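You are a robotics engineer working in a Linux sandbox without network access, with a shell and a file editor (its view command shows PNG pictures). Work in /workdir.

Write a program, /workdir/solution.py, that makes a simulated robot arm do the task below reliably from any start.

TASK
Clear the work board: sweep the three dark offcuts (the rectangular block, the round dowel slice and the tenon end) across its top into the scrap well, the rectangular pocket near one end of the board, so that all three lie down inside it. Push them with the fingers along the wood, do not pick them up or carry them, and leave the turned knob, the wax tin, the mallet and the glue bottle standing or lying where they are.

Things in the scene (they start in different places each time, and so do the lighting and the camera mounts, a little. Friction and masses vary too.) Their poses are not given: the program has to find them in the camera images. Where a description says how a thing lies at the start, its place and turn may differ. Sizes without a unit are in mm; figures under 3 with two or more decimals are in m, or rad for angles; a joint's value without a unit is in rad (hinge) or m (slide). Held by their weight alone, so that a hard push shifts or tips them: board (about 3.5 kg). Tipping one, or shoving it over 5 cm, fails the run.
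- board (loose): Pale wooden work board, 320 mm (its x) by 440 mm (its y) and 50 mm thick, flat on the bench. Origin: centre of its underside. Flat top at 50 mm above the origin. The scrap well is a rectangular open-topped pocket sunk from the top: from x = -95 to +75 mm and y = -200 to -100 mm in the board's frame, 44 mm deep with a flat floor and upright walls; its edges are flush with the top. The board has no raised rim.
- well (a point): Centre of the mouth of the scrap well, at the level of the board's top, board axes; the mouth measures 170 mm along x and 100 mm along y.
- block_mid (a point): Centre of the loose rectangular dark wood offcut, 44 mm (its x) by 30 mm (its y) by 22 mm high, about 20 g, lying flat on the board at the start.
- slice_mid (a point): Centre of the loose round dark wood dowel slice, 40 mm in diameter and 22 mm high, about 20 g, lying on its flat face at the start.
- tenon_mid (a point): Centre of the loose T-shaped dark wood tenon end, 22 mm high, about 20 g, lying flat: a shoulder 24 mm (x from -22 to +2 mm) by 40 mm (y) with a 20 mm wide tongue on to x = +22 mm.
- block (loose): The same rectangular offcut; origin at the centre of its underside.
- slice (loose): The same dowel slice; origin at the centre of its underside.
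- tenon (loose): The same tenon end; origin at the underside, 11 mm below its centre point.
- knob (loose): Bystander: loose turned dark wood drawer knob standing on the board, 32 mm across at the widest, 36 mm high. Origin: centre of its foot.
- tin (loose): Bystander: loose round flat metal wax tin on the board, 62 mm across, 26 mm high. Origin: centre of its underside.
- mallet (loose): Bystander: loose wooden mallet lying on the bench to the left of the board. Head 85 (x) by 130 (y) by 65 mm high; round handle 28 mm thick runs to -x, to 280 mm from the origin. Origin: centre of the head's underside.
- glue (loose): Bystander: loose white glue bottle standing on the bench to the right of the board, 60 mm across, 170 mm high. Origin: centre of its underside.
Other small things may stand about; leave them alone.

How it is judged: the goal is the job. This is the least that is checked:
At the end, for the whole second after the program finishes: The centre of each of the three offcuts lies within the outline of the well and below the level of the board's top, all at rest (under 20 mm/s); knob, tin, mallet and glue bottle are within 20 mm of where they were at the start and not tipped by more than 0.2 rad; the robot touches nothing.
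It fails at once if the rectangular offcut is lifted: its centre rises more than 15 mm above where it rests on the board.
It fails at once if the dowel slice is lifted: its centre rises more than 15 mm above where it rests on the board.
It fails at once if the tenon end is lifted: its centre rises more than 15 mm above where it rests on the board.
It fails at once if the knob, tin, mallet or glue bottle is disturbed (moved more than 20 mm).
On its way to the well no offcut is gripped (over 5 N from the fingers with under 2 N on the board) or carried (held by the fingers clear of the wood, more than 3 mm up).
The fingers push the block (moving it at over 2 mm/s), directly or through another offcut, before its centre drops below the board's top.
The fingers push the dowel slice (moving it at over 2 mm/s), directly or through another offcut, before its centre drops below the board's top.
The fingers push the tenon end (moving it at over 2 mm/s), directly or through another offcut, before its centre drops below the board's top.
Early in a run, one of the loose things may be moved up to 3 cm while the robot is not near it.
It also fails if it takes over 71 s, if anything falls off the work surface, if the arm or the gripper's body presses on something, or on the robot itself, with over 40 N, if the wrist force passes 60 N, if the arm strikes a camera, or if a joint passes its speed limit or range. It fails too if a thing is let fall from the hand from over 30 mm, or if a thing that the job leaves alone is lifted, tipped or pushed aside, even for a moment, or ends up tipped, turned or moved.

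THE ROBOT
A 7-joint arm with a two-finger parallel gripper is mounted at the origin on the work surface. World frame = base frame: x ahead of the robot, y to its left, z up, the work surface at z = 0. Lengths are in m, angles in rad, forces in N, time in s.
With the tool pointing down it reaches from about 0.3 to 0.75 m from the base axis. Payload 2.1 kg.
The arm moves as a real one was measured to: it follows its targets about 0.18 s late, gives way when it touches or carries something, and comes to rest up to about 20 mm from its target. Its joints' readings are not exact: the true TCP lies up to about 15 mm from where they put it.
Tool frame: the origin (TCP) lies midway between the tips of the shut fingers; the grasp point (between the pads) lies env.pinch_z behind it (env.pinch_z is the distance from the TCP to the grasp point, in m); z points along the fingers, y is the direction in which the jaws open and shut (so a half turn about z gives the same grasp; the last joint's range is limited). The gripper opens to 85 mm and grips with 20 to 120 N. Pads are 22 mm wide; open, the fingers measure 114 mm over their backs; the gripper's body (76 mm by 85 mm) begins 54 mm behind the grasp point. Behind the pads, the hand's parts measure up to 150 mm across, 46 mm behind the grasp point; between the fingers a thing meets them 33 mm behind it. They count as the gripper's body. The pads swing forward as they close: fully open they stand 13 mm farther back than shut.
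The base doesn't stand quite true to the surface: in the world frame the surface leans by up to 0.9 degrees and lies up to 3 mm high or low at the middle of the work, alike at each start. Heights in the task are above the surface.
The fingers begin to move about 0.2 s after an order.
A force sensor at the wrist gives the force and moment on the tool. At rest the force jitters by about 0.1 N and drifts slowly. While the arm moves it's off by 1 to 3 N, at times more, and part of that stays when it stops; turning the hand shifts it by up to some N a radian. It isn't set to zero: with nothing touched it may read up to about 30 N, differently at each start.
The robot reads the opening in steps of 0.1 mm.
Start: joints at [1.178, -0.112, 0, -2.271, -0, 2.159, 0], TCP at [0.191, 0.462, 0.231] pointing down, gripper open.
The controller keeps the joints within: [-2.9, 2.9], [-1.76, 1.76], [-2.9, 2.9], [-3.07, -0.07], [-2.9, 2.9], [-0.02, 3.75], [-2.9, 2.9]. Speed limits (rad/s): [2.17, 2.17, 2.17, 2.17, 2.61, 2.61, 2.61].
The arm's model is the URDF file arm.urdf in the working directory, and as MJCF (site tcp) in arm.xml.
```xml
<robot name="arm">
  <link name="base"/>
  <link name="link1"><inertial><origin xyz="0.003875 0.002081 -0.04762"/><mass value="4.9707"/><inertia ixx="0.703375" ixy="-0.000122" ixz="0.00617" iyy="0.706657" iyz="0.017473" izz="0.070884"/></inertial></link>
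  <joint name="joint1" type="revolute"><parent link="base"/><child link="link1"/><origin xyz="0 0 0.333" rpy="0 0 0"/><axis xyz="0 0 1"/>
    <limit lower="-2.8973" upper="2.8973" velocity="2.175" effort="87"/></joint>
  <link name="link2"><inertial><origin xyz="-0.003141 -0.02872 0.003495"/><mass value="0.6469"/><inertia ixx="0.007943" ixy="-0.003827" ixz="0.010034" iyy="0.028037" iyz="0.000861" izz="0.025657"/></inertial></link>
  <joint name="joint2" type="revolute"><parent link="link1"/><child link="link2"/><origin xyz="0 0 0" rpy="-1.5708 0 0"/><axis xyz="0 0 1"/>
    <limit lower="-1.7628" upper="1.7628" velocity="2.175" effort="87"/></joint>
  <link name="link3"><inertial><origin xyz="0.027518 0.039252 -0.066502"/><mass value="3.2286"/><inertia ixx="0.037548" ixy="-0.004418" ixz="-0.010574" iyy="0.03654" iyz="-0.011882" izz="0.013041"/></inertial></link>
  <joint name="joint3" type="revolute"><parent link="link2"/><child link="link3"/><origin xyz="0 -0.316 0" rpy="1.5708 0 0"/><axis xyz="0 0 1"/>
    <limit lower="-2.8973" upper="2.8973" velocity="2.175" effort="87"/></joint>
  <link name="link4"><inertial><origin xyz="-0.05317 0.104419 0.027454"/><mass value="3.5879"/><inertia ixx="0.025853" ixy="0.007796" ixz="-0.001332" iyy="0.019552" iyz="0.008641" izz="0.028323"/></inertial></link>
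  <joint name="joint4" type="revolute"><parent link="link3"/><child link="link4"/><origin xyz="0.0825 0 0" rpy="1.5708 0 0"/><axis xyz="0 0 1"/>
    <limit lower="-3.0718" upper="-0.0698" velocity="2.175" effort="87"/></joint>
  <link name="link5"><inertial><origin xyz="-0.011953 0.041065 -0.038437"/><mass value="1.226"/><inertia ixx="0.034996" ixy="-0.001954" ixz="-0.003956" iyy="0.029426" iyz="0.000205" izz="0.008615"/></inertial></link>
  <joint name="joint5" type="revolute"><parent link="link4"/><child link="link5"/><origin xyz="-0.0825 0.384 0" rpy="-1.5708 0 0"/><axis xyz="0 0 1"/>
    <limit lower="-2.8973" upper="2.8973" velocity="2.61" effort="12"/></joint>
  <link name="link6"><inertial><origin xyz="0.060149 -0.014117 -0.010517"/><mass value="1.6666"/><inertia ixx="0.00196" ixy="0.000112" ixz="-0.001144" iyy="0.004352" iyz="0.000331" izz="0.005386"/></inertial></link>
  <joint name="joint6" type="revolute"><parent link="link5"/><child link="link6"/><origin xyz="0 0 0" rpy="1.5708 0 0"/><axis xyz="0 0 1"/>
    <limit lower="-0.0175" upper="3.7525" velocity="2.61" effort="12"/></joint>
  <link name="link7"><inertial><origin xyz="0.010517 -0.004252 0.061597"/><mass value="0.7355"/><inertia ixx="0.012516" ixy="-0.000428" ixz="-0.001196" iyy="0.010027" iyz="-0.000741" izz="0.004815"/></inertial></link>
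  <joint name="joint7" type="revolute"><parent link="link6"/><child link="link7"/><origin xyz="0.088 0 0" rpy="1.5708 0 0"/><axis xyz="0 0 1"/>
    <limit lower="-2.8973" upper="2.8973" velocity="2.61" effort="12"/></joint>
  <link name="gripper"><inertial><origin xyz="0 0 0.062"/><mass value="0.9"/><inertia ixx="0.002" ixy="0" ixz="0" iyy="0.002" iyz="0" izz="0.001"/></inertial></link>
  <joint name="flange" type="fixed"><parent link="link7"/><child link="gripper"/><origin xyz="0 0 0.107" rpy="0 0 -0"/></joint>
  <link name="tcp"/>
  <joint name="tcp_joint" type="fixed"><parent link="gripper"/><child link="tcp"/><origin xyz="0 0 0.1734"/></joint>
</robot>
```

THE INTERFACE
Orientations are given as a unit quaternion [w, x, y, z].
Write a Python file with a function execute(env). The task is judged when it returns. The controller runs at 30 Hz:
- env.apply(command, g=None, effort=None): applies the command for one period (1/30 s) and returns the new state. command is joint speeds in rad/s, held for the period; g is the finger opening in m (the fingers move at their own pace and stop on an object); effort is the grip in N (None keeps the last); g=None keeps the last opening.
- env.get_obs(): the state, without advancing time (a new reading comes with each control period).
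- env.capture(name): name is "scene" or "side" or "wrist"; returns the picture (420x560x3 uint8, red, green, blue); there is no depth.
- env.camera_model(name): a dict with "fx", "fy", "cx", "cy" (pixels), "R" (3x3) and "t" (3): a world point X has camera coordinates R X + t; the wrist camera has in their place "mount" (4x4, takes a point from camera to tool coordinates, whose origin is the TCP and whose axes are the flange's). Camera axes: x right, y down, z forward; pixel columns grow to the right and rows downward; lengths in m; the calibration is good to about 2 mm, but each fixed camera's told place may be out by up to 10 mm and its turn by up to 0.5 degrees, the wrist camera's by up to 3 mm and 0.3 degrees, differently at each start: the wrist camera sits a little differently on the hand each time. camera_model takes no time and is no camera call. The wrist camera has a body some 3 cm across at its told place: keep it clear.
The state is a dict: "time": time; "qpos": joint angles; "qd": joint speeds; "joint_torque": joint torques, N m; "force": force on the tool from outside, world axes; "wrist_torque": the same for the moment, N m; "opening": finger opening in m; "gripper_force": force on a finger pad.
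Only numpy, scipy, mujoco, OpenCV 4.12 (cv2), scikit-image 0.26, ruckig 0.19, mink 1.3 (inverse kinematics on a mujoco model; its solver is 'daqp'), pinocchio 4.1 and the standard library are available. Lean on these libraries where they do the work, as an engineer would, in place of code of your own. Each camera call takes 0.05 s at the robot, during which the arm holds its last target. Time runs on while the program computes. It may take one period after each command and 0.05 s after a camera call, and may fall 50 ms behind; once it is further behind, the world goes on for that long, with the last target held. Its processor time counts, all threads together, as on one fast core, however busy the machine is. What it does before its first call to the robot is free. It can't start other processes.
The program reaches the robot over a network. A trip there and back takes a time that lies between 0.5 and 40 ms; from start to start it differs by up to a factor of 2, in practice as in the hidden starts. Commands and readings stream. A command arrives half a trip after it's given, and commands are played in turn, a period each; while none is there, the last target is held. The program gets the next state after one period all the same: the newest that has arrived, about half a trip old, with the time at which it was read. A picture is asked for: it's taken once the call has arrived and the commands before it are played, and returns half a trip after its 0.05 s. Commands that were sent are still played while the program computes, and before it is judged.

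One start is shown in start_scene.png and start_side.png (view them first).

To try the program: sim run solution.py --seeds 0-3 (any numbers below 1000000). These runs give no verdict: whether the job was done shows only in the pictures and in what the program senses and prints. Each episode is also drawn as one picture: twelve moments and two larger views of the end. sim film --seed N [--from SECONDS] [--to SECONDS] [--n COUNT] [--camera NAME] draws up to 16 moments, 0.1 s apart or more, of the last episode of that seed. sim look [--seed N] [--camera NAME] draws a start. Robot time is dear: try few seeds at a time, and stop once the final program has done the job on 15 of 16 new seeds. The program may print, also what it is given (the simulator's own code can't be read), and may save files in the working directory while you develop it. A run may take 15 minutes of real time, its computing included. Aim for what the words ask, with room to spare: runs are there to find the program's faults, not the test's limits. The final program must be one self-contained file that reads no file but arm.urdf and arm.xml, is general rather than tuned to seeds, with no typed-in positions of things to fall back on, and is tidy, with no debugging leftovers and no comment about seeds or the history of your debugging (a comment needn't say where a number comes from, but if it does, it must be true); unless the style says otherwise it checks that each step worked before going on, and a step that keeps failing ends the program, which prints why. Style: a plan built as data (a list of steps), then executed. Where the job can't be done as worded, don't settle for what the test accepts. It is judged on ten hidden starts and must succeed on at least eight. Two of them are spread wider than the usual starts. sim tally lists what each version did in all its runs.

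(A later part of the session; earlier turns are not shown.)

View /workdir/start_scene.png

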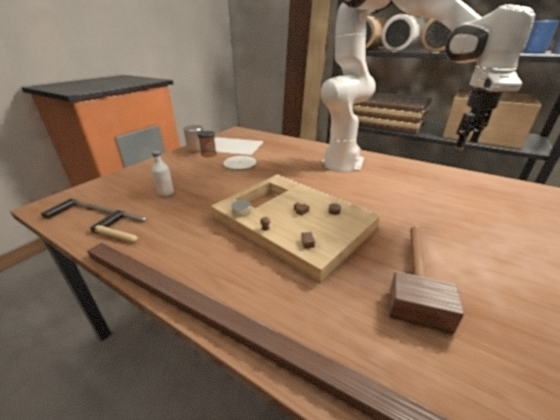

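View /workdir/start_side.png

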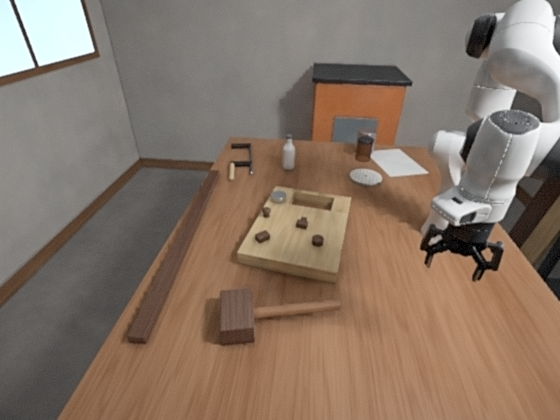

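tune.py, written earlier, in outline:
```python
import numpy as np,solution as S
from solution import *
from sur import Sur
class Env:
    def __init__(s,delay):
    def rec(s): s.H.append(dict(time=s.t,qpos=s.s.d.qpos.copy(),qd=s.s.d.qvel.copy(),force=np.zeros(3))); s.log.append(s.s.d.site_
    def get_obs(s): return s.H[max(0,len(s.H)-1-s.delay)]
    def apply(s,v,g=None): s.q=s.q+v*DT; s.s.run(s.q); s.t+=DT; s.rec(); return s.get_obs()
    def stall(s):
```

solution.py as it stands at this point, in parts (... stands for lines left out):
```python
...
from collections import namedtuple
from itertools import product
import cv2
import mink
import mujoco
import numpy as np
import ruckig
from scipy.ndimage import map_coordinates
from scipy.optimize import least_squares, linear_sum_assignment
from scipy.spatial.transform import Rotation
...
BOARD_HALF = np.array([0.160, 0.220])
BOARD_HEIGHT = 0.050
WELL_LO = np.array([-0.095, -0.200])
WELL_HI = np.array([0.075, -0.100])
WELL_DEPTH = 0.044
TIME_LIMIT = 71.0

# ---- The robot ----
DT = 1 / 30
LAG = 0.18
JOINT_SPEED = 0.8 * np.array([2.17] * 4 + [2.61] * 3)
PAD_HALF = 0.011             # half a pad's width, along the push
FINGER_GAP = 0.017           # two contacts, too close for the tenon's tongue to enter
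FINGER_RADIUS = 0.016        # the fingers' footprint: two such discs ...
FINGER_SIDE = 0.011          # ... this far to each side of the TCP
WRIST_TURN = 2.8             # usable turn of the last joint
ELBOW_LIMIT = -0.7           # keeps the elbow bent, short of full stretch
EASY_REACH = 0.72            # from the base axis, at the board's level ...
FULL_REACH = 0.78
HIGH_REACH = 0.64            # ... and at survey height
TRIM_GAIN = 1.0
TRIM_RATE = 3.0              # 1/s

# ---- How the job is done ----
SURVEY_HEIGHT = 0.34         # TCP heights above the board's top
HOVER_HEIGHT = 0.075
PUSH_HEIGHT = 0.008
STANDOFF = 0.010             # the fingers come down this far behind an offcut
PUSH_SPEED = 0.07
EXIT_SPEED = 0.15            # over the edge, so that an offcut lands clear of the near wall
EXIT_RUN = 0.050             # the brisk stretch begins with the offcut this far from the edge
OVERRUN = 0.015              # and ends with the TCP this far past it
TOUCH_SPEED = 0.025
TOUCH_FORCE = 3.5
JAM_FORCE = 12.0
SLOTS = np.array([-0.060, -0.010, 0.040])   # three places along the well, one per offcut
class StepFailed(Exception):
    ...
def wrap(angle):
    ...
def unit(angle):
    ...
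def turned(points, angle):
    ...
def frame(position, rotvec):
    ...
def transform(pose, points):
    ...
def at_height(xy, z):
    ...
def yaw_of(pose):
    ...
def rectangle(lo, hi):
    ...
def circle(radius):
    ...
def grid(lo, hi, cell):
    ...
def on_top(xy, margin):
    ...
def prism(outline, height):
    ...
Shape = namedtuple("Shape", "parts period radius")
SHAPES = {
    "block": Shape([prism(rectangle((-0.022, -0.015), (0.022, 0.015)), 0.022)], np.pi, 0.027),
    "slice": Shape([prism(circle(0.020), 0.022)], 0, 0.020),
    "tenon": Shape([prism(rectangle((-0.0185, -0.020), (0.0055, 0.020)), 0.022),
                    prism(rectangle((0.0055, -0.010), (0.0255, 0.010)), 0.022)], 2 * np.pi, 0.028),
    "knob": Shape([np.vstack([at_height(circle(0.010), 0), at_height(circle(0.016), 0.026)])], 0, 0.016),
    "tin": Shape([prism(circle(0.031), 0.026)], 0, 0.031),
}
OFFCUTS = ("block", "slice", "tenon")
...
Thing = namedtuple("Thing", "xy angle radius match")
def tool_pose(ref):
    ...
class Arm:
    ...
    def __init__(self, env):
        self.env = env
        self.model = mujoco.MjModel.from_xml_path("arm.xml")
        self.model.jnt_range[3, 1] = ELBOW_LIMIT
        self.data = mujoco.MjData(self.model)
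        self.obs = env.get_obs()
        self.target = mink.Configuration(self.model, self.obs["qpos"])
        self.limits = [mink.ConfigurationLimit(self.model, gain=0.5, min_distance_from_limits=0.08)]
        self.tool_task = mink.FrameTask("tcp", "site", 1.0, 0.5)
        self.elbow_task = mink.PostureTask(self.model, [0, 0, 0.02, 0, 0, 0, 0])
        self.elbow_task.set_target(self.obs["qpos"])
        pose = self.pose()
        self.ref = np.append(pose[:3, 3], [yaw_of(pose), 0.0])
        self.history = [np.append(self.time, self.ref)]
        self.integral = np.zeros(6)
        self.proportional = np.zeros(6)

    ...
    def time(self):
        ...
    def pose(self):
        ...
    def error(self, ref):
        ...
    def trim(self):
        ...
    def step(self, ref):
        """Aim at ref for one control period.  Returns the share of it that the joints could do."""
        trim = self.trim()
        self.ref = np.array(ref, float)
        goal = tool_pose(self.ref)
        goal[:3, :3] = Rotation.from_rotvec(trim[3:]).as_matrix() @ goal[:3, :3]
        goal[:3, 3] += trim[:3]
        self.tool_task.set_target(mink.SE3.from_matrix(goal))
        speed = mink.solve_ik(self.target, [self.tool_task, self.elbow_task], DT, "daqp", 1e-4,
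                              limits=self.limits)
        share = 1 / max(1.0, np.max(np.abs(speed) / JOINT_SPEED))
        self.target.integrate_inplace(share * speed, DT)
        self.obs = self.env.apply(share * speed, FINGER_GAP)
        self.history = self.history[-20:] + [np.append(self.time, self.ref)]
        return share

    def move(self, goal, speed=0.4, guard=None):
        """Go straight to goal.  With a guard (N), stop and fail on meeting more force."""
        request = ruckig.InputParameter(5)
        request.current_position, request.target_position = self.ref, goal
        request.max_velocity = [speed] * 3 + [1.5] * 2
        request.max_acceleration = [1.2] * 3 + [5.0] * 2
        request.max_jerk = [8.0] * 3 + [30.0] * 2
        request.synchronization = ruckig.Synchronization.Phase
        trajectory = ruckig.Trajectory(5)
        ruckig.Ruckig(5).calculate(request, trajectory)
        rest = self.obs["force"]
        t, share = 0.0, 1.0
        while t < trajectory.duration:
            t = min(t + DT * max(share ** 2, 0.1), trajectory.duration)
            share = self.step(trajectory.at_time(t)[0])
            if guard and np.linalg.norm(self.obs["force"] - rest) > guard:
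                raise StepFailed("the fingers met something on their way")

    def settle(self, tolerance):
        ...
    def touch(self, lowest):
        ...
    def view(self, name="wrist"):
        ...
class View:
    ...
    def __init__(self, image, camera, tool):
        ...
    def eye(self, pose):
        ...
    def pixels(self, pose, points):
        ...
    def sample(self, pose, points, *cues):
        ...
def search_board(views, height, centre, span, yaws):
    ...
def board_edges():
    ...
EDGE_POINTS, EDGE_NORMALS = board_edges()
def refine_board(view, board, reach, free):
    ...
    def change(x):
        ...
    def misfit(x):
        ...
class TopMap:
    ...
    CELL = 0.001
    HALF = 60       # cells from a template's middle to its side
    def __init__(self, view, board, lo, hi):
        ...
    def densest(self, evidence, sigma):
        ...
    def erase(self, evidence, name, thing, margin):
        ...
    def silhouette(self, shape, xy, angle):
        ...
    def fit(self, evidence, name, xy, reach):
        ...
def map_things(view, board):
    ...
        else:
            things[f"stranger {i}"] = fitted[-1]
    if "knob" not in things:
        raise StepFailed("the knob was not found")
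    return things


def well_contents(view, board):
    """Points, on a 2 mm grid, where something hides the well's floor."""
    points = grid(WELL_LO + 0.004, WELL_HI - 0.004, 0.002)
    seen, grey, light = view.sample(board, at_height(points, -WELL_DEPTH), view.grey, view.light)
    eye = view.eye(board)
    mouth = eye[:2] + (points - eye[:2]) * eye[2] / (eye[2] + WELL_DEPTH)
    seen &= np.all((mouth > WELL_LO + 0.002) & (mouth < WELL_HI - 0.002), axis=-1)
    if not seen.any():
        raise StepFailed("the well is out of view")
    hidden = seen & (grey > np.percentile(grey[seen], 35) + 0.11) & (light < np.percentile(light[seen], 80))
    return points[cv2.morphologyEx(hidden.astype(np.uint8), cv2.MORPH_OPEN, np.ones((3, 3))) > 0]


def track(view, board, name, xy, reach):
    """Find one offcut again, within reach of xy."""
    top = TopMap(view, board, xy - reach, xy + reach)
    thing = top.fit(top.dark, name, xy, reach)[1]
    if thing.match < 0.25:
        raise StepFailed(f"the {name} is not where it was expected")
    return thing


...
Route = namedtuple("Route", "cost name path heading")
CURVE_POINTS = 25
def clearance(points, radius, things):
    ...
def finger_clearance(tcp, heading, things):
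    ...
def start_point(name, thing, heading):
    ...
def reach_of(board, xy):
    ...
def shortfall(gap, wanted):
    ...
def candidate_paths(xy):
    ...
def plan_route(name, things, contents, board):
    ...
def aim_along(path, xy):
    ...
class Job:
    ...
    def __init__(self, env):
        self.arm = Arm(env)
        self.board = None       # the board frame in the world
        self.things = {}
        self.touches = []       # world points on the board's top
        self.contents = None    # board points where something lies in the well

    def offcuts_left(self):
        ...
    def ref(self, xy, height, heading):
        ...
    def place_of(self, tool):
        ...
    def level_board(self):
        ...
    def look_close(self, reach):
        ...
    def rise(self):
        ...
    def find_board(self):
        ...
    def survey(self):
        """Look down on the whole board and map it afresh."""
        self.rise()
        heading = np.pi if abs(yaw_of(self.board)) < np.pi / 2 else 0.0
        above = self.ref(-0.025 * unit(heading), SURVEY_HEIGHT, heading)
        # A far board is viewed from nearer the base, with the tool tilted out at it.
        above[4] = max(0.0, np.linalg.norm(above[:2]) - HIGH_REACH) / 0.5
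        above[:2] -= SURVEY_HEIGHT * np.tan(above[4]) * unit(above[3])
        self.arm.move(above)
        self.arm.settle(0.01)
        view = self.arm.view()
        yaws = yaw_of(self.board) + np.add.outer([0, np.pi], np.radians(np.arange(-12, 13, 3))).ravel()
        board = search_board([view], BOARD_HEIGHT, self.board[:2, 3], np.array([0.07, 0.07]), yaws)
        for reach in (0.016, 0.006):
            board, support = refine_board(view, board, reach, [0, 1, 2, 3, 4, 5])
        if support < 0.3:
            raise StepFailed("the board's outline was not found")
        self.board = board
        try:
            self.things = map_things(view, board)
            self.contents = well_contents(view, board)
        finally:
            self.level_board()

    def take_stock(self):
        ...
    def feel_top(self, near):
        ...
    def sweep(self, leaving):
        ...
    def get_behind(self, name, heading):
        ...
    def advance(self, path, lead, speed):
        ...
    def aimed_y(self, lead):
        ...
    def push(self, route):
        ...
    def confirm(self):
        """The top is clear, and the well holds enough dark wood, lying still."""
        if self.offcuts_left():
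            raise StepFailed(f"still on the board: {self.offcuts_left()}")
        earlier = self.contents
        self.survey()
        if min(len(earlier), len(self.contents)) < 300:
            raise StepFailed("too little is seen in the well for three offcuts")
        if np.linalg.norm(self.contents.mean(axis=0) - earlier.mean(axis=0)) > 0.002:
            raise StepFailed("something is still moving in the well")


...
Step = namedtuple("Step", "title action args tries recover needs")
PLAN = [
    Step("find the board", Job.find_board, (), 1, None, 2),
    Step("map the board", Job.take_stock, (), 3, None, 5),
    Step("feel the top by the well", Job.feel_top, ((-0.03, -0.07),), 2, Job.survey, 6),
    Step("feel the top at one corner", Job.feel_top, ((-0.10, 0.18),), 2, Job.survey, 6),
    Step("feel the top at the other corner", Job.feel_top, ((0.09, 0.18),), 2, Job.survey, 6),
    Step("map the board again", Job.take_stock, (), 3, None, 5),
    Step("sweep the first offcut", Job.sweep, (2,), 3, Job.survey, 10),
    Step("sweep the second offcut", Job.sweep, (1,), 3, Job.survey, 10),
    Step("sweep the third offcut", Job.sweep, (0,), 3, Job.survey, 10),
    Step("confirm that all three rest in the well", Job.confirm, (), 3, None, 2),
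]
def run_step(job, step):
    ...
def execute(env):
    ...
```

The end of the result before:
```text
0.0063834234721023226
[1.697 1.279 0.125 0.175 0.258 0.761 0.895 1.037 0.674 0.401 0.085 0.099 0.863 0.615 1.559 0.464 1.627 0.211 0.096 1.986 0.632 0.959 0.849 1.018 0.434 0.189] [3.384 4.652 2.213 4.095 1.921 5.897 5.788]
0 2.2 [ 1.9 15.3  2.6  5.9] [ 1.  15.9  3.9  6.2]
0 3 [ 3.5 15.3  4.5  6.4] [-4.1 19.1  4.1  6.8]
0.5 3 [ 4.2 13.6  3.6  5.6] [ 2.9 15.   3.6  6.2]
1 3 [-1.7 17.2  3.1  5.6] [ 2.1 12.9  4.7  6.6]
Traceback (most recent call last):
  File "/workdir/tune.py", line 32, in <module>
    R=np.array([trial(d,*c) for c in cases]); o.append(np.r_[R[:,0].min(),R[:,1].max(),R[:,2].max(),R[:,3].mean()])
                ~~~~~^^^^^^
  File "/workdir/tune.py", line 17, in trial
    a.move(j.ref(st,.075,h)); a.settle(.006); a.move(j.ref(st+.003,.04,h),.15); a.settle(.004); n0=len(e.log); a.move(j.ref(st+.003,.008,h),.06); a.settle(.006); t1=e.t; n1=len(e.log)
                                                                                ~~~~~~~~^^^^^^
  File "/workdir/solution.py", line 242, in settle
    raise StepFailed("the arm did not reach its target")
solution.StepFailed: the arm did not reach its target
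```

```bash
cd /workdir; python - <<'E'
import pickle,numpy as np
np.set_printoptions(precision=3,suppress=True,linewidth=200)
c,log,sh=pickle.load(open('d/p1_282782.pkl','rb')); Q=np.array([l[1] for l in log]); M=np.array([l[2]['qpos'] for l in log])
from scipy.optimize import least_squares
for j in range(7):
    def res(p):
        x=M[0,j]; o=[]
        for k in range(len(Q)):
            e=Q[max(k-1,0),j]-x+p[2]; x+=(e-np.clip(e,-p[0],p[0]))*min(1,(1/30)/p[1]); o.append(x)
        return np.array(o)-M[:,j]
    f=least_squares(res,[.01,.15,0],x_scale=[.01,.1,.01],loss='soft_l1',f_scale=.003); print(j,f.x,f.fun.std()*1e3)
E
```

```text
0 [0.003 0.181 0.004] 10.023074850207724
1 [0.013 0.355 0.013] 13.96153434210015
2 [0.01 0.15 0.  ] 3.6213733820123126
3 [ 0.03   0.219 -0.006] 10.199657053598052
4 [0.01 0.15 0.  ] 0.003988830898725266
5 [0.022 0.188 0.008] 4.592306666448512
6 [0.02  0.195 0.004] 14.97097567071426
```

```bash
cd /workdir; python - <<'E'
s=open('solution.py').read()
def rep(a,b,n=1):
    global s
    assert s.count(a)==n,(a,s.count(a)); s=s.replace(a,b)
rep("""        self.obs = self.env.apply(share * speed, FINGER_GAP)
""","""        # Friction holds each joint short of its target, so a joint that reverses takes up that slack.
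        take_up = np.clip(SLACK_GAIN * share * speed, -0.25, 0.25)
        slack = np.clip(self.slack + take_up * DT, -SLACK, SLACK)
        self.obs = self.env.apply(share * speed + (slack - self.slack) / DT, FINGER_GAP)
        self.slack = slack
""")
rep("        self.integral = np.zeros(6)\n","        self.slack = np.zeros(7)\n        self.integral = np.zeros(6)\n")
rep("TRIM_GAIN = 1.0\n","SLACK = np.array([0.008, 0.020, 0.005, 0.026, 0.004, 0.012, 0.020])\nSLACK_GAIN = 3.0\nTRIM_GAIN = 1.0\n")
rep("JOINT_SPEED = 0.8 *","JOINT_SPEED = 0.7 *")
open('solution.py','w').write(s)
E
cat > tune2.py <<'E'
from tune import *
from multiprocessing import Pool
base=S.SLACK.copy()
def f(a):
    sc,sg,g,r=a; S.SLACK=base*sc; S.SLACK_GAIN=sg; S.TRIM_GAIN,S.TRIM_RATE=g,r; o=[]
    for d in (1,2):
        try: R=np.array([trial(d,*c) for c in cases]); o.append(np.r_[R[:,0].min(),R[:,1].max(),R[:,0].mean(),R[:,1].mean(),R[:,2].max(),R[:,3].mean()])
        except StepFailed: o.append(None)
    return a,o
np.set_printoptions(precision=1,suppress=True,linewidth=200)
with Pool(4) as p:
    for a,o in p.imap(f,[(0,0,.5,2.2)]+[(sc,sg,g,r) for sc in (.6,1) for sg in (1,3) for g,r in ((0,1),(0,2),(.4,1.2),(.4,2.2))]): print(a,*o)
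E
OMP_NUM_THREADS=1 python tune2.py
```

```text
(0, 0, 0.5, 2.2) [ 3.  14.3  3.6 12.2  3.1  5.1] [ 4.8 15.   5.5 13.   3.7  5.6]
(0.6, 1, 0, 1) [ 2.6 20.2  3.1 17.7  6.5  5.8] [ 2.3 19.9  3.5 17.2  6.7  6. ]
(0.6, 1, 0, 2) [ 2.  16.7  4.4 13.8  6.3  6.1] [-0.6 17.5  3.  13.3  6.3  6.7]
(0.6, 1, 0.4, 1.2) [ 2.6 15.8  3.4 14.4  3.7  4.7] [ 3.5 14.6  4.5 13.7  3.8  5.6]
(0.6, 1, 0.4, 2.2) [ 2.3 16.6  3.3 14.4  3.6  5.4] [ 1.1 15.3  5.1 12.8  3.9  6.4]
(0.6, 3, 0, 1) [ 3.6 19.1  4.9 14.8  7.5  5.3] [ 3.2 15.4  6.5 13.1  6.5  6. ]
(0.6, 3, 0, 2) [ 3.2 15.2  4.5 13.6  6.1  5.6] [-3.2 16.1  3.8 13.6 10.7  6.2]
(0.6, 3, 0.4, 1.2) [ 2.9 15.7  3.7 13.5  3.9  4.5] [ 3.8 16.1  5.8 13.2  3.6  5.1]
(0.6, 3, 0.4, 2.2) [ 3.  15.9  4.7 13.1  4.1  4.9] [ 2.1 13.1  5.4 11.9  5.5  5.7]
(1, 1, 0, 1) [ 2.2 26.   2.7 21.5  4.4  4.8] [ 1.2 27.   2.6 22.1  4.7  5.2]
(1, 1, 0, 2) [ 1.2 24.2  3.8 20.1  8.2  6. ] [-0.5 23.7  4.  17.7  5.9  6.6]
(1, 1, 0.4, 1.2) [ 2.8 22.9  3.4 19.   4.6  4.8] [ 4.3 21.8  4.6 18.2  5.4  5.6]
(1, 1, 0.4, 2.2) [ 2.5 23.1  3.  18.2  3.4  5.5] None
(1, 3, 0, 1) [ 4.  20.8  6.7 17.1  9.1  6.4] [ 6.  15.5  7.2 14.1 10.1  7. ]
(1, 3, 0, 2) None None
(1, 3, 0.4, 1.2) [ 3.2 20.8  6.2 15.8  5.5  5.1] [ 2.9 17.5  5.1 15.9  8.5  6.2]
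(1, 3, 0.4, 2.2) [ 3.7 18.3  6.2 15.8  6.4  5.9] [ 1.1 25.   4.3 17.5  9.5  6.9]
```

```bash
cd /workdir; python - <<'E'
s=open('solution.py').read()
i=s.index("        # Friction holds each"); j=s.index("        self.history = self.history[-20:]")
s=s[:i]+"        self.obs = self.env.apply(share * speed, FINGER_GAP)\n"+s[j:]
s=s.replace("        self.slack = np.zeros(7)\n","").replace("SLACK = np.array([0.008, 0.020, 0.005, 0.026, 0.004, 0.012, 0.020])\nSLACK_GAIN = 3.0\n","").replace("JOINT_SPEED = 0.7 *","JOINT_SPEED = 0.75 *")
open('solution.py','w').write(s)
t=open('tune2.py').read()
t=t.replace("base=S.SLACK.copy()\n","").replace("sc,sg,g,r=a; S.SLACK=base*sc; S.SLACK_GAIN=sg; S.TRIM_GAIN,S.TRIM_RATE=g,r;","g,gz,r,rz=a; S.TRIM_GAIN=np.array([g,g,gz,g,g,g]); S.TRIM_RATE=np.array([r,r,rz,r,r,r]);")
t=t.replace("[(0,0,.5,2.2)]+[(sc,sg,g,r) for sc in (.6,1) for sg in (1,3) for g,r in ((0,1),(0,2),(.4,1.2),(.4,2.2))]","[(g,gz,r,rz) for g,r in ((.3,1.5),(.6,2.2)) for gz in (.6,1,1.5,2) for rz in (2,3.5)]")
open('tune2.py','w').write(t)
E
OMP_NUM_THREADS=1 python tune2.py
cat > w2.py <<'E'
import pickle,sys,cv2,numpy as np,glob
from solution import *
rows=[]
for f in sys.argv[1:]:
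    L=pickle.load(open(f,'rb')); r=[]
    V=[]
    for tm,im,tool,b in L['shots'][2:]:
        if tool[2,3]<.3: continue
        v=View(im,L['cams']['wrist'],tool)
        b=search_board([v],.05,b[:2,3],np.array([.07,.07]),yaw_of(b)+np.radians(np.arange(-12,13,3)))
        for q in (.016,.006): b,_=refine_board(v,b,q,list(range(6)))
        P=grid(WELL_LO-.005,WELL_HI+.005,.001)
        _,c,g,l=v.sample(b,at_height(P,-.044),im,v.grey,v.light)
        c=c[...,::-1].copy(); m=c.copy(); C=well_contents(v,b)
        for p in C: cv2.circle(m,tuple(np.round((p-P[0,0])*1e3).astype(int)),0,(0,255,0))
        cv2.putText(m,str(len(C)),(3,14),0,.5,(255,255,255))
        x=g-.3*l
        r.append(np.vstack([c,np.dstack([np.clip(100+(x-np.median(x))*400,0,255).astype(np.uint8)]*3),m]))
    r=(r[1:]+[r[0]*0]*5)[:4]; rows.append(np.hstack(r))
if len(rows)%2: rows.append(rows[0]*0)
cv2.imwrite('m.png',np.vstack([np.hstack(rows[i:i+2]) for i in range(0,len(rows),2)]))
E
python w2.py d/r_27529.pkl d/r_23044.pkl d/r_26013.pkl d/r_23582.pkl
```

View /workdir/m.png

```text
(0.3, 0.6, 1.5, 2) [ 3.2 13.9  3.8 11.7  3.1  5. ] [ 3.9 14.1  4.8 12.6  3.9  5.4]
(0.3, 0.6, 1.5, 3.5) [ 2.7 12.5  3.9 11.5  2.3  5.8] [-2.7 18.2  1.6 14.6  3.4  6.6]
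(0.3, 1, 1.5, 2) [ 2.8 13.1  3.5 11.4  2.8  5.2] [-1.1 16.   2.2 13.5  4.1  6. ]
(0.3, 1, 1.5, 3.5) [ 0.7 15.1  3.  13.   3.8  6.2] None
(0.3, 1.5, 1.5, 2) [-2.2 17.5  2.3 13.5  4.7  5.6] [-0.8 17.5  1.6 14.9  4.1  6.1]
(0.3, 1.5, 1.5, 3.5) [-0.6 16.9  2.4 13.1  3.4  5.4] None
(0.3, 2, 1.5, 2) None None
(0.3, 2, 1.5, 3.5) None None
(0.6, 0.6, 2.2, 2) [ 2.9 14.2  3.6 12.1  3.   5. ] [ 4.3 15.1  5.  12.8  3.6  5.5]
(0.6, 0.6, 2.2, 3.5) [ 2.4 13.9  3.6 11.8  2.3  5.8] [-2.6 18.4  1.7 14.7  3.8  6.5]
(0.6, 1, 2.2, 2) [ 2.7 13.8  3.3 11.5  2.9  5.2] [-2.5 17.7  2.2 13.9  4.3  5.9]
(0.6, 1, 2.2, 3.5) [-1.6 17.6  2.5 13.9  3.9  6. ] None
(0.6, 1.5, 2.2, 2) [-3.6 20.1  2.  13.9  4.7  5.5] [-5.4 23.3  1.3 14.5  5.1  6.3]
(0.6, 1.5, 2.2, 3.5) [-5.5 24.4  1.  15.4  3.9  5.5] None
(0.6, 2, 2.2, 2) [-7.2 24.8  2.6 13.1  3.8  5.5] None
(0.6, 2, 2.2, 3.5) None None
```

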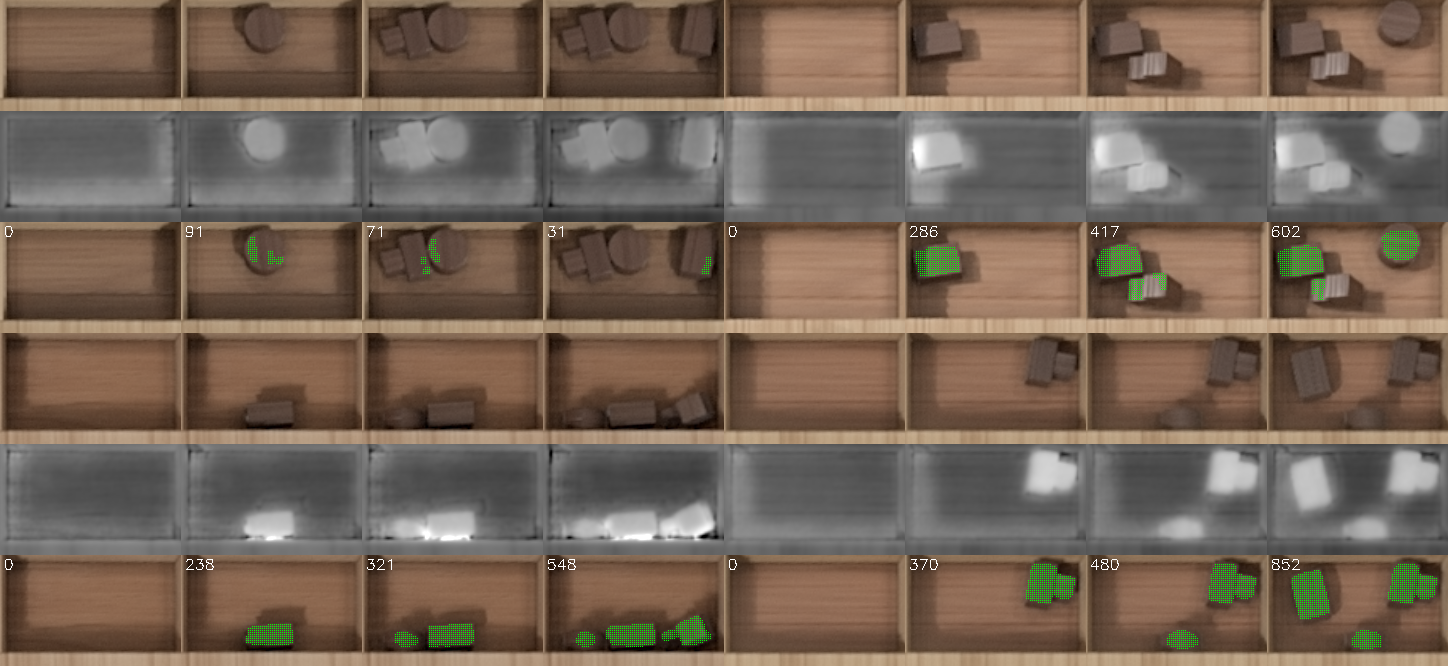

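```bash
cd /workdir; python - <<'E'
s=open('solution.py').read()
def rep(a,b,n=1):
    global s
    assert s.count(a)==n,(a,s.count(a)); s=s.replace(a,b)
def between(a,b,new):
    global s
    i=s.index(a); j=s.index(b,i); s=s[:i]+new+s[j:]
rep("TRIM_GAIN = 1.0\nTRIM_RATE = 3.0              # 1/s","TRIM_GAIN = 0.4              # feedback on the tracking error: proportional ...\nTRIM_RATE = 1.8              # ... and integral (1/s)")
between("def well_contents","def track(",'''WELL_FLOOR = grid(WELL_LO + 0.004, WELL_HI - 0.004, 0.002)


def well_floor(view, board):
    """A cue over WELL_FLOOR that is higher on dark wood than on the floor; NaN where hidden."""
    seen, grey, light = view.sample(board, at_height(WELL_FLOOR, -WELL_DEPTH), view.grey, view.light)
    eye = view.eye(board)
    mouth = eye[:2] + (WELL_FLOOR - eye[:2]) * eye[2] / (eye[2] + WELL_DEPTH)
    seen &= np.all((mouth > WELL_LO + 0.002) & (mouth < WELL_HI - 0.002), axis=-1)
    if seen.mean() < 0.5:
        raise StepFailed("the well is out of view")
    return np.where(seen, grey - 0.15 * light, np.nan)


def well_contents(floor, empty_floor):
    """The points of WELL_FLOOR that something has come to cover."""
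    change = floor - empty_floor
    covered = change > np.nanpercentile(change, 30) + 0.1
    return WELL_FLOOR[cv2.morphologyEx(covered.astype(np.uint8), cv2.MORPH_OPEN, np.ones((3, 3))) > 0]


''')
rep("""            self.contents = well_contents(view, board)
""","""            floor = well_floor(view, board)
            if self.empty_floor is None or len(self.offcuts_left()) == len(OFFCUTS):
                self.empty_floor = floor
            self.contents = well_contents(floor, self.empty_floor)
""")
rep("        self.contents = None ","        self.empty_floor = None\n        self.contents = None ")
open('solution.py','w').write(s)
t=open('w2.py').read()
t=t.replace("C=well_contents(v,b)","V.append(well_floor(v,b)); C=well_contents(V[-1],V[min(1,len(V)-1)])").replace("np.vstack([c,np.dstack([np.clip(100+(x-np.median(x))*400,0,255).astype(np.uint8)]*3),m])","np.vstack([c,m])")
open('w2.py','w').write(t)
E
python w2.py d/r_27529.pkl d/r_23044.pkl d/r_26013.pkl d/r_23582.pkl; python - <<'E'
# far-board reach check on the stand-in
from tune import *
np.set_printoptions(precision=2,suppress=True,linewidth=200)
for bx,by in ((.45,0),(.65,-.1),(.72,.1)):
    e=Env(1); j=Job(e); j.board=frame([bx,by,.055],[0,0,-.25]); a=j.arm
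    def survey():
        above=j.ref((.025,0),.34,np.pi); above[4]=max(0,np.linalg.norm(above[:2])-HIGH_REACH)/.5; above[:2]-=.34*np.tan(above[4])*unit(above[3]); a.move(above); a.settle(.01); return above
    ab=survey()
    c,_,_=__import__('pickle').load(open('d/p1_282782.pkl','rb')); v=View(np.zeros((420,560,3),np.uint8),c['wrist'],a.pose())
    print(ab,a.target.q,v.pixels(j.board,at_height(rectangle(-BOARD_HALF,BOARD_HALF),0)).round().tolist())
    for p,h in (([.77,.1,.13,1.5,0],0),([.4,-.1,.13,2.55,0],0)):
        n=len(e.log); a.move(p); a.settle(.006); print('  ',a.target.q,np.array(e.log[n:])[:,2].min(),(np.abs([h['qd'] for h in e.H]).max(0)/JOINT_SPEED*.75).max()); survey()
E
```

View /workdir/m.png

```text
[ 0.47 -0.01  0.39 -0.25  0.  ] [-0.01 -0.26 -0.   -1.99 -0.    1.72  0.26] [[111.0, 24.0], [143.0, 245.0], [411.0, 246.0], [444.0, 25.0]]
   [ 0.13  0.91  0.   -1.01 -0.    1.92 -1.39] 0.10007009007826159 0.5646928911878223
   [-0.25 -0.21 -0.   -2.66  0.    2.46 -2.82] 0.1240479177660824 0.6354576205894309
[ 0.65 -0.1   0.39 -0.25  0.09] [-0.14  0.23 -0.   -1.41 -0.01  1.73  0.12] [[105.0, 17.0], [145.0, 236.0], [404.0, 236.0], [444.0, 19.0]]
   [ 0.12  0.91  0.   -1.01 -0.    1.92 -1.39] 0.10661049306806267 0.6018023912016078
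   [-0.25 -0.21 -0.   -2.68 -0.    2.48 -2.81] 0.12190696395384326 0.6018023912016078
[ 0.67  0.11  0.39 -0.25  0.22] [ 0.21  0.21 -0.   -1.48 -0.1   1.89  0.5 ] [[99.0, 17.0], [152.0, 229.0], [400.0, 230.0], [452.0, 19.0]]
   [ 0.13  0.91  0.   -1.01  0.    1.92 -1.39] 0.10666997687537738 0.6169093288919145
   [-0.25 -0.21  0.   -2.68 -0.    2.48 -2.82] 0.12174103506946174 0.7032727272167345
```

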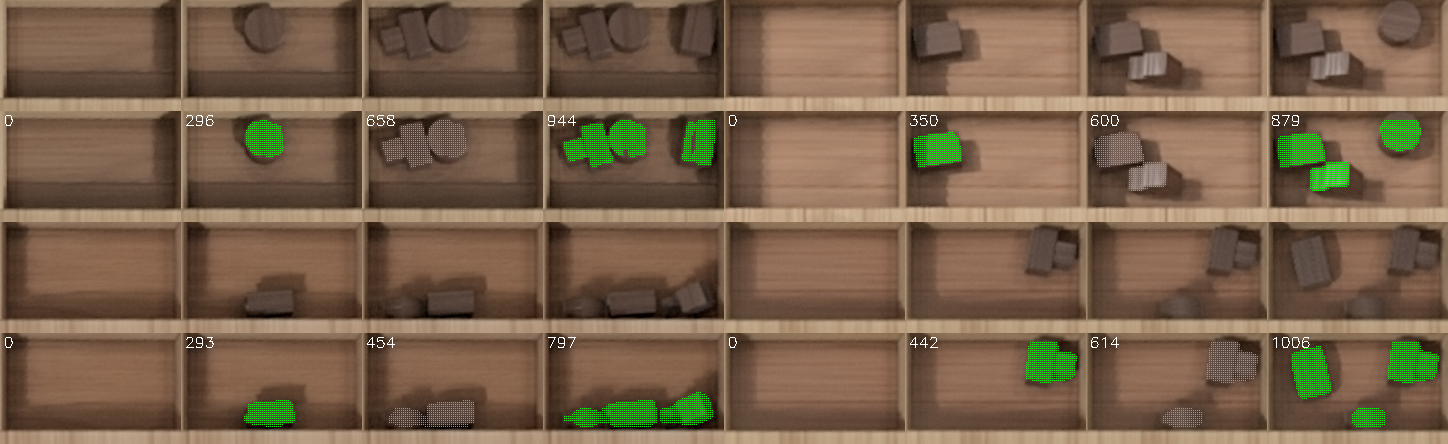

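```bash
cd /workdir; python - <<'E'
s=open('solution.py').read()
def rep(a,b,n=1):
    global s
    assert s.count(a)==n,(a,s.count(a)); s=s.replace(a,b)
rep("        request = ruckig.InputParameter(5)\n","""        reach = max(np.linalg.norm(self.ref[:2]), np.linalg.norm(goal[:2]))
        speed = min(speed, np.interp(reach, [0.67, FULL_REACH], [0.4, 0.18]))     # a stretched arm sags
        request = ruckig.InputParameter(5)
""")
rep("HOVER_HEIGHT = 0.075","HOVER_HEIGHT = 0.085")
rep("len(self.contents)) < 300","len(self.contents)) < 550")
open('solution.py','w').write(s)
E
rm d/r_*; sim run dev.py --seeds 2,5,6,7
```

```text
seed 2: ran (51.63 s, 1.23 s of it while the program computed)
  peaks (forces smoothed over 0.04 s; joint_speed as a share of its limit): {'wrist_N': 8.02, 'joint_speed': 0.66}
  printed:
    2.5 map [647. -47.  61.] -0.19 tin(130,-119|0.63) slice(51,117|0.85) tenon(-47,104|0.88) block(-65,-16|0.96) knob(127,54|0.92)
    6.7 touch [ 0.6644 -0.1121  0.0588]
    10.6 touch [0.5615 0.1527 0.0598]
    14.3 touch [0.6795 0.1294 0.0612]
    17.0 map [647. -47.  61.] -0.19 tin(130,-119|0.63) tenon(-47,103|0.88) slice(51,117|0.85) block(-65,-17|0.96) knob(127,54|0.91)
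    21.4-23.6 push block cost 0.16 head -80 end -60 | dev 5 gap 146 fgap 122 z 3.2..12.3 match 0.74 well 0
    26.1 map [647. -47.  61.] -0.19 tin(130,-119|0.63) tenon(-47,103|0.88) slice(51,117|0.84) knob(127,54|0.91)
    26.1 s: swept the block over the well's edge
    30.6-35.3 push tenon cost 0.36 head -70 end 3 | dev 5 gap 97 fgap 62 z 3.2..11.0 match 0.59 well 336
    38.1 map [646. -47.  60.] -0.19 tin(130,-119|0.63) slice(51,118|0.87) knob(126,54|0.92)
    38.1 s: swept the tenon over the well's edge
    42.3-46.9 push slice cost 0.39 head -90 end 40 | dev 6 gap 40 fgap 32 z 4.4..8.4 match 0.64 well 793
    49.5 map [646. -48.  60.] -0.19 tin(130,-119|0.63) knob(126,54|0.93)
    49.5 s: swept the slice over the well's edge
    50.2 map [646. -47.  61.] -0.19 tin(130,-118|0.63) knob(127,54|0.92)
    Done after 50.2 s.
    well 1136
    d/r_28105.pkl
seed 5: ran (51.53 s, 1.28 s of it while the program computed)
  peaks (forces smoothed over 0.04 s; joint_speed as a share of its limit): {'wrist_N': 11.42, 'joint_speed': 0.65}
  printed:
    2.1 map [500.  80.  59.] -0.11 tin(128,-118|0.63) tenon(36,157|0.83) slice(-7,-19|0.95) block(3,77|0.91) knob(125,93|0.95)
    6.3 touch [0.4035 0.0305 0.0564]
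    10.1 touch [0.421  0.2687 0.0594]
    13.7 touch [0.6386 0.2441 0.0621]
    16.4 map [499.  80.  58.] -0.12 tin(128,-119|0.61) tenon(36,158|0.81) slice(-7,-19|0.95) block(4,77|0.92) knob(125,93|0.94)
    20.3-22.6 push slice cost 0.23 head -150 end -60 | dev 4 gap 119 fgap 100 z 3.6..9.1 match 0.73 well 0
    25.4 map [500.  80.  59.] -0.11 tin(128,-119|0.61) tenon(36,158|0.84) block(4,77|0.93) knob(125,93|0.94)
    25.4 s: swept the slice over the well's edge
    30.1-34.1 push block cost 0.34 head -50 end -10 | dev 11 gap 76 fgap 70 z 2.8..10.9 match 0.67 well 284
    36.8 map [500.  80.  59.] -0.11 tin(128,-119|0.61) tenon(36,158|0.84) knob(124,93|0.95)
    36.8 s: swept the block over the well's edge
    41.0-46.4 push tenon cost 0.39 head -90 end 28 | dev 13 gap 56 fgap 43 z 4.5..8.2 match 0.63 well 614
    49.4 map [500.  80.  59.] -0.11 tin(129,-118|0.61) knob(124,93|0.95)
    49.4 s: swept the tenon over the well's edge
    50.0 map [500.  81.  59.] -0.11 tin(128,-119|0.61) knob(124,93|0.95)
    Done after 50.0 s.
    well 957
    d/r_29020.pkl
seed 6: ran (52.28 s, 1.26 s of it while the program computed)
  peaks (forces smoothed over 0.04 s; joint_speed as a share of its limit): {'wrist_N': 13.93, 'joint_speed': 0.66}
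  printed:
    2.2 map [511.  41.  61.] -0.07 tin(128,-156|0.61) tenon(-73,170|0.79) slice(80,69|0.84) block(-16,-11|0.84) knob(123,118|0.94)
    6.5 touch [ 0.3962 -0.0102  0.0559]
    10.1 touch [0.3966 0.1292 0.0572]
    13.9 touch [0.5824 0.2161 0.0608]
    16.5 map [510.  42.  60.] -0.08 tin(128,-157|0.61) tenon(-73,170|0.79) slice(80,69|0.85) block(-16,-11|0.85) knob(123,118|0.92)
    21.0-23.0 push block cost 0.17 head -80 end -10 | dev 4 gap 130 fgap 83 z 3.8..11.0 match 0.60 well 0
    25.7 map [510.  41.  60.] -0.08 tin(128,-156|0.62) tenon(-73,170|0.79) slice(80,69|0.85) knob(123,119|0.93)
    25.7 s: swept the block over the well's edge
    30.5-36.4 push tenon cost 0.42 head -50 end -60 | dev 7 gap 125 fgap 119 z 3.2..9.5 match 0.59 well 306
    39.1 map [510.  41.  60.] -0.08 tin(128,-156|0.61) slice(80,69|0.84) knob(123,119|0.93)
    39.1 s: swept the tenon over the well's edge
    43.7-47.5 push slice cost 1.01 head -50 end 52 | dev 9 gap 33 fgap 19 z 2.8..11.4 match 0.67 well 756
    50.0 map [511.  42.  61.] -0.08 tin(128,-157|0.60) knob(123,119|0.93)
    50.0 s: swept the slice over the well's edge
    50.8 map [511.  41.  60.] -0.08 tin(128,-156|0.61) knob(123,119|0.93)
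    Done after 50.8 s.
    well 1038
    d/r_24856.pkl
seed 7: ran (53.03 s, 1.48 s of it while the program computed)
  peaks (forces smoothed over 0.04 s; joint_speed as a share of its limit): {'wrist_N': 17.41, 'joint_speed': 0.66}
  printed:
    2.4 map [494. -16.  60.] -0.13 tin(130,-163|0.61) block(47,143|0.92) tenon(-62,153|0.87) slice(27,-41|0.91) knob(126,137|0.98)
    6.5 touch [ 0.4166 -0.0667  0.0556]
    10.3 touch [0.3846 0.0679 0.0564]
    14.1 touch [0.5885 0.0216 0.0587]
    16.8 map [494. -16.  60.] -0.13 tin(130,-163|0.60) block(48,143|0.92) tenon(-61,152|0.87) slice(27,-41|0.90) knob(127,137|0.98)
    21.3-22.7 push slice cost 0.15 head -70 end 40 | dev 3 gap 110 fgap 32 z 3.9..12.6 match 0.87 well 0
    25.2 map [493. -16.  60.] -0.13 tin(130,-163|0.60) block(47,143|0.91) tenon(-61,152|0.88) knob(126,137|0.98)
    25.2 s: swept the slice over the well's edge
    29.5-35.0 push tenon cost 0.32 head -90 end -60 | dev 21 gap 146 fgap 141 z 3.8..11.9 match 0.64 well 41
    37.9 map [494. -16.  60.] -0.13 tin(130,-163|0.61) block(47,143|0.93) knob(127,137|0.98)
    37.9 s: swept the tenon over the well's edge
    42.1-47.3 push block cost 0.36 head -90 end 40 | dev 4 gap 36 fgap 37 z 4.3..8.9 match 0.66 well 24
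    49.9 map [493. -16.  59.] -0.13 tin(130,-163|0.60) knob(126,137|0.98)
    49.9 s: swept the block over the well's edge
    50.5 map [494. -16.  60.] -0.13 tin(130,-163|0.60) knob(126,137|0.98)
    50.5 s: could not confirm that all three rest in the well: too little is seen in the well for three offcuts
    51.0 map [494. -16.  60.] -0.13 tin(130,-163|0.61) knob(126,137|0.99)
    51.0 s: could not confirm that all three rest in the well: too little is seen in the well for three offcuts
    51.6 map [493. -16.  60.] -0.13 tin(130,-163|0.61) knob(127,137|0.99)
    51.6 s: could not confirm that all three rest in the well: too little is seen in the well for three offcuts
    Stopped: failed to confirm that all three rest in the well.
    well 102
    d/r_26973.pkl
seed 2 drawn, picture: /workdir/pics/film_20_2.png
seed 5 drawn, picture: /workdir/pics/film_20_5.png
seed 6 drawn, picture: /workdir/pics/film_20_6.png
seed 7 drawn, picture: /workdir/pics/film_20_7.png
4 run
```

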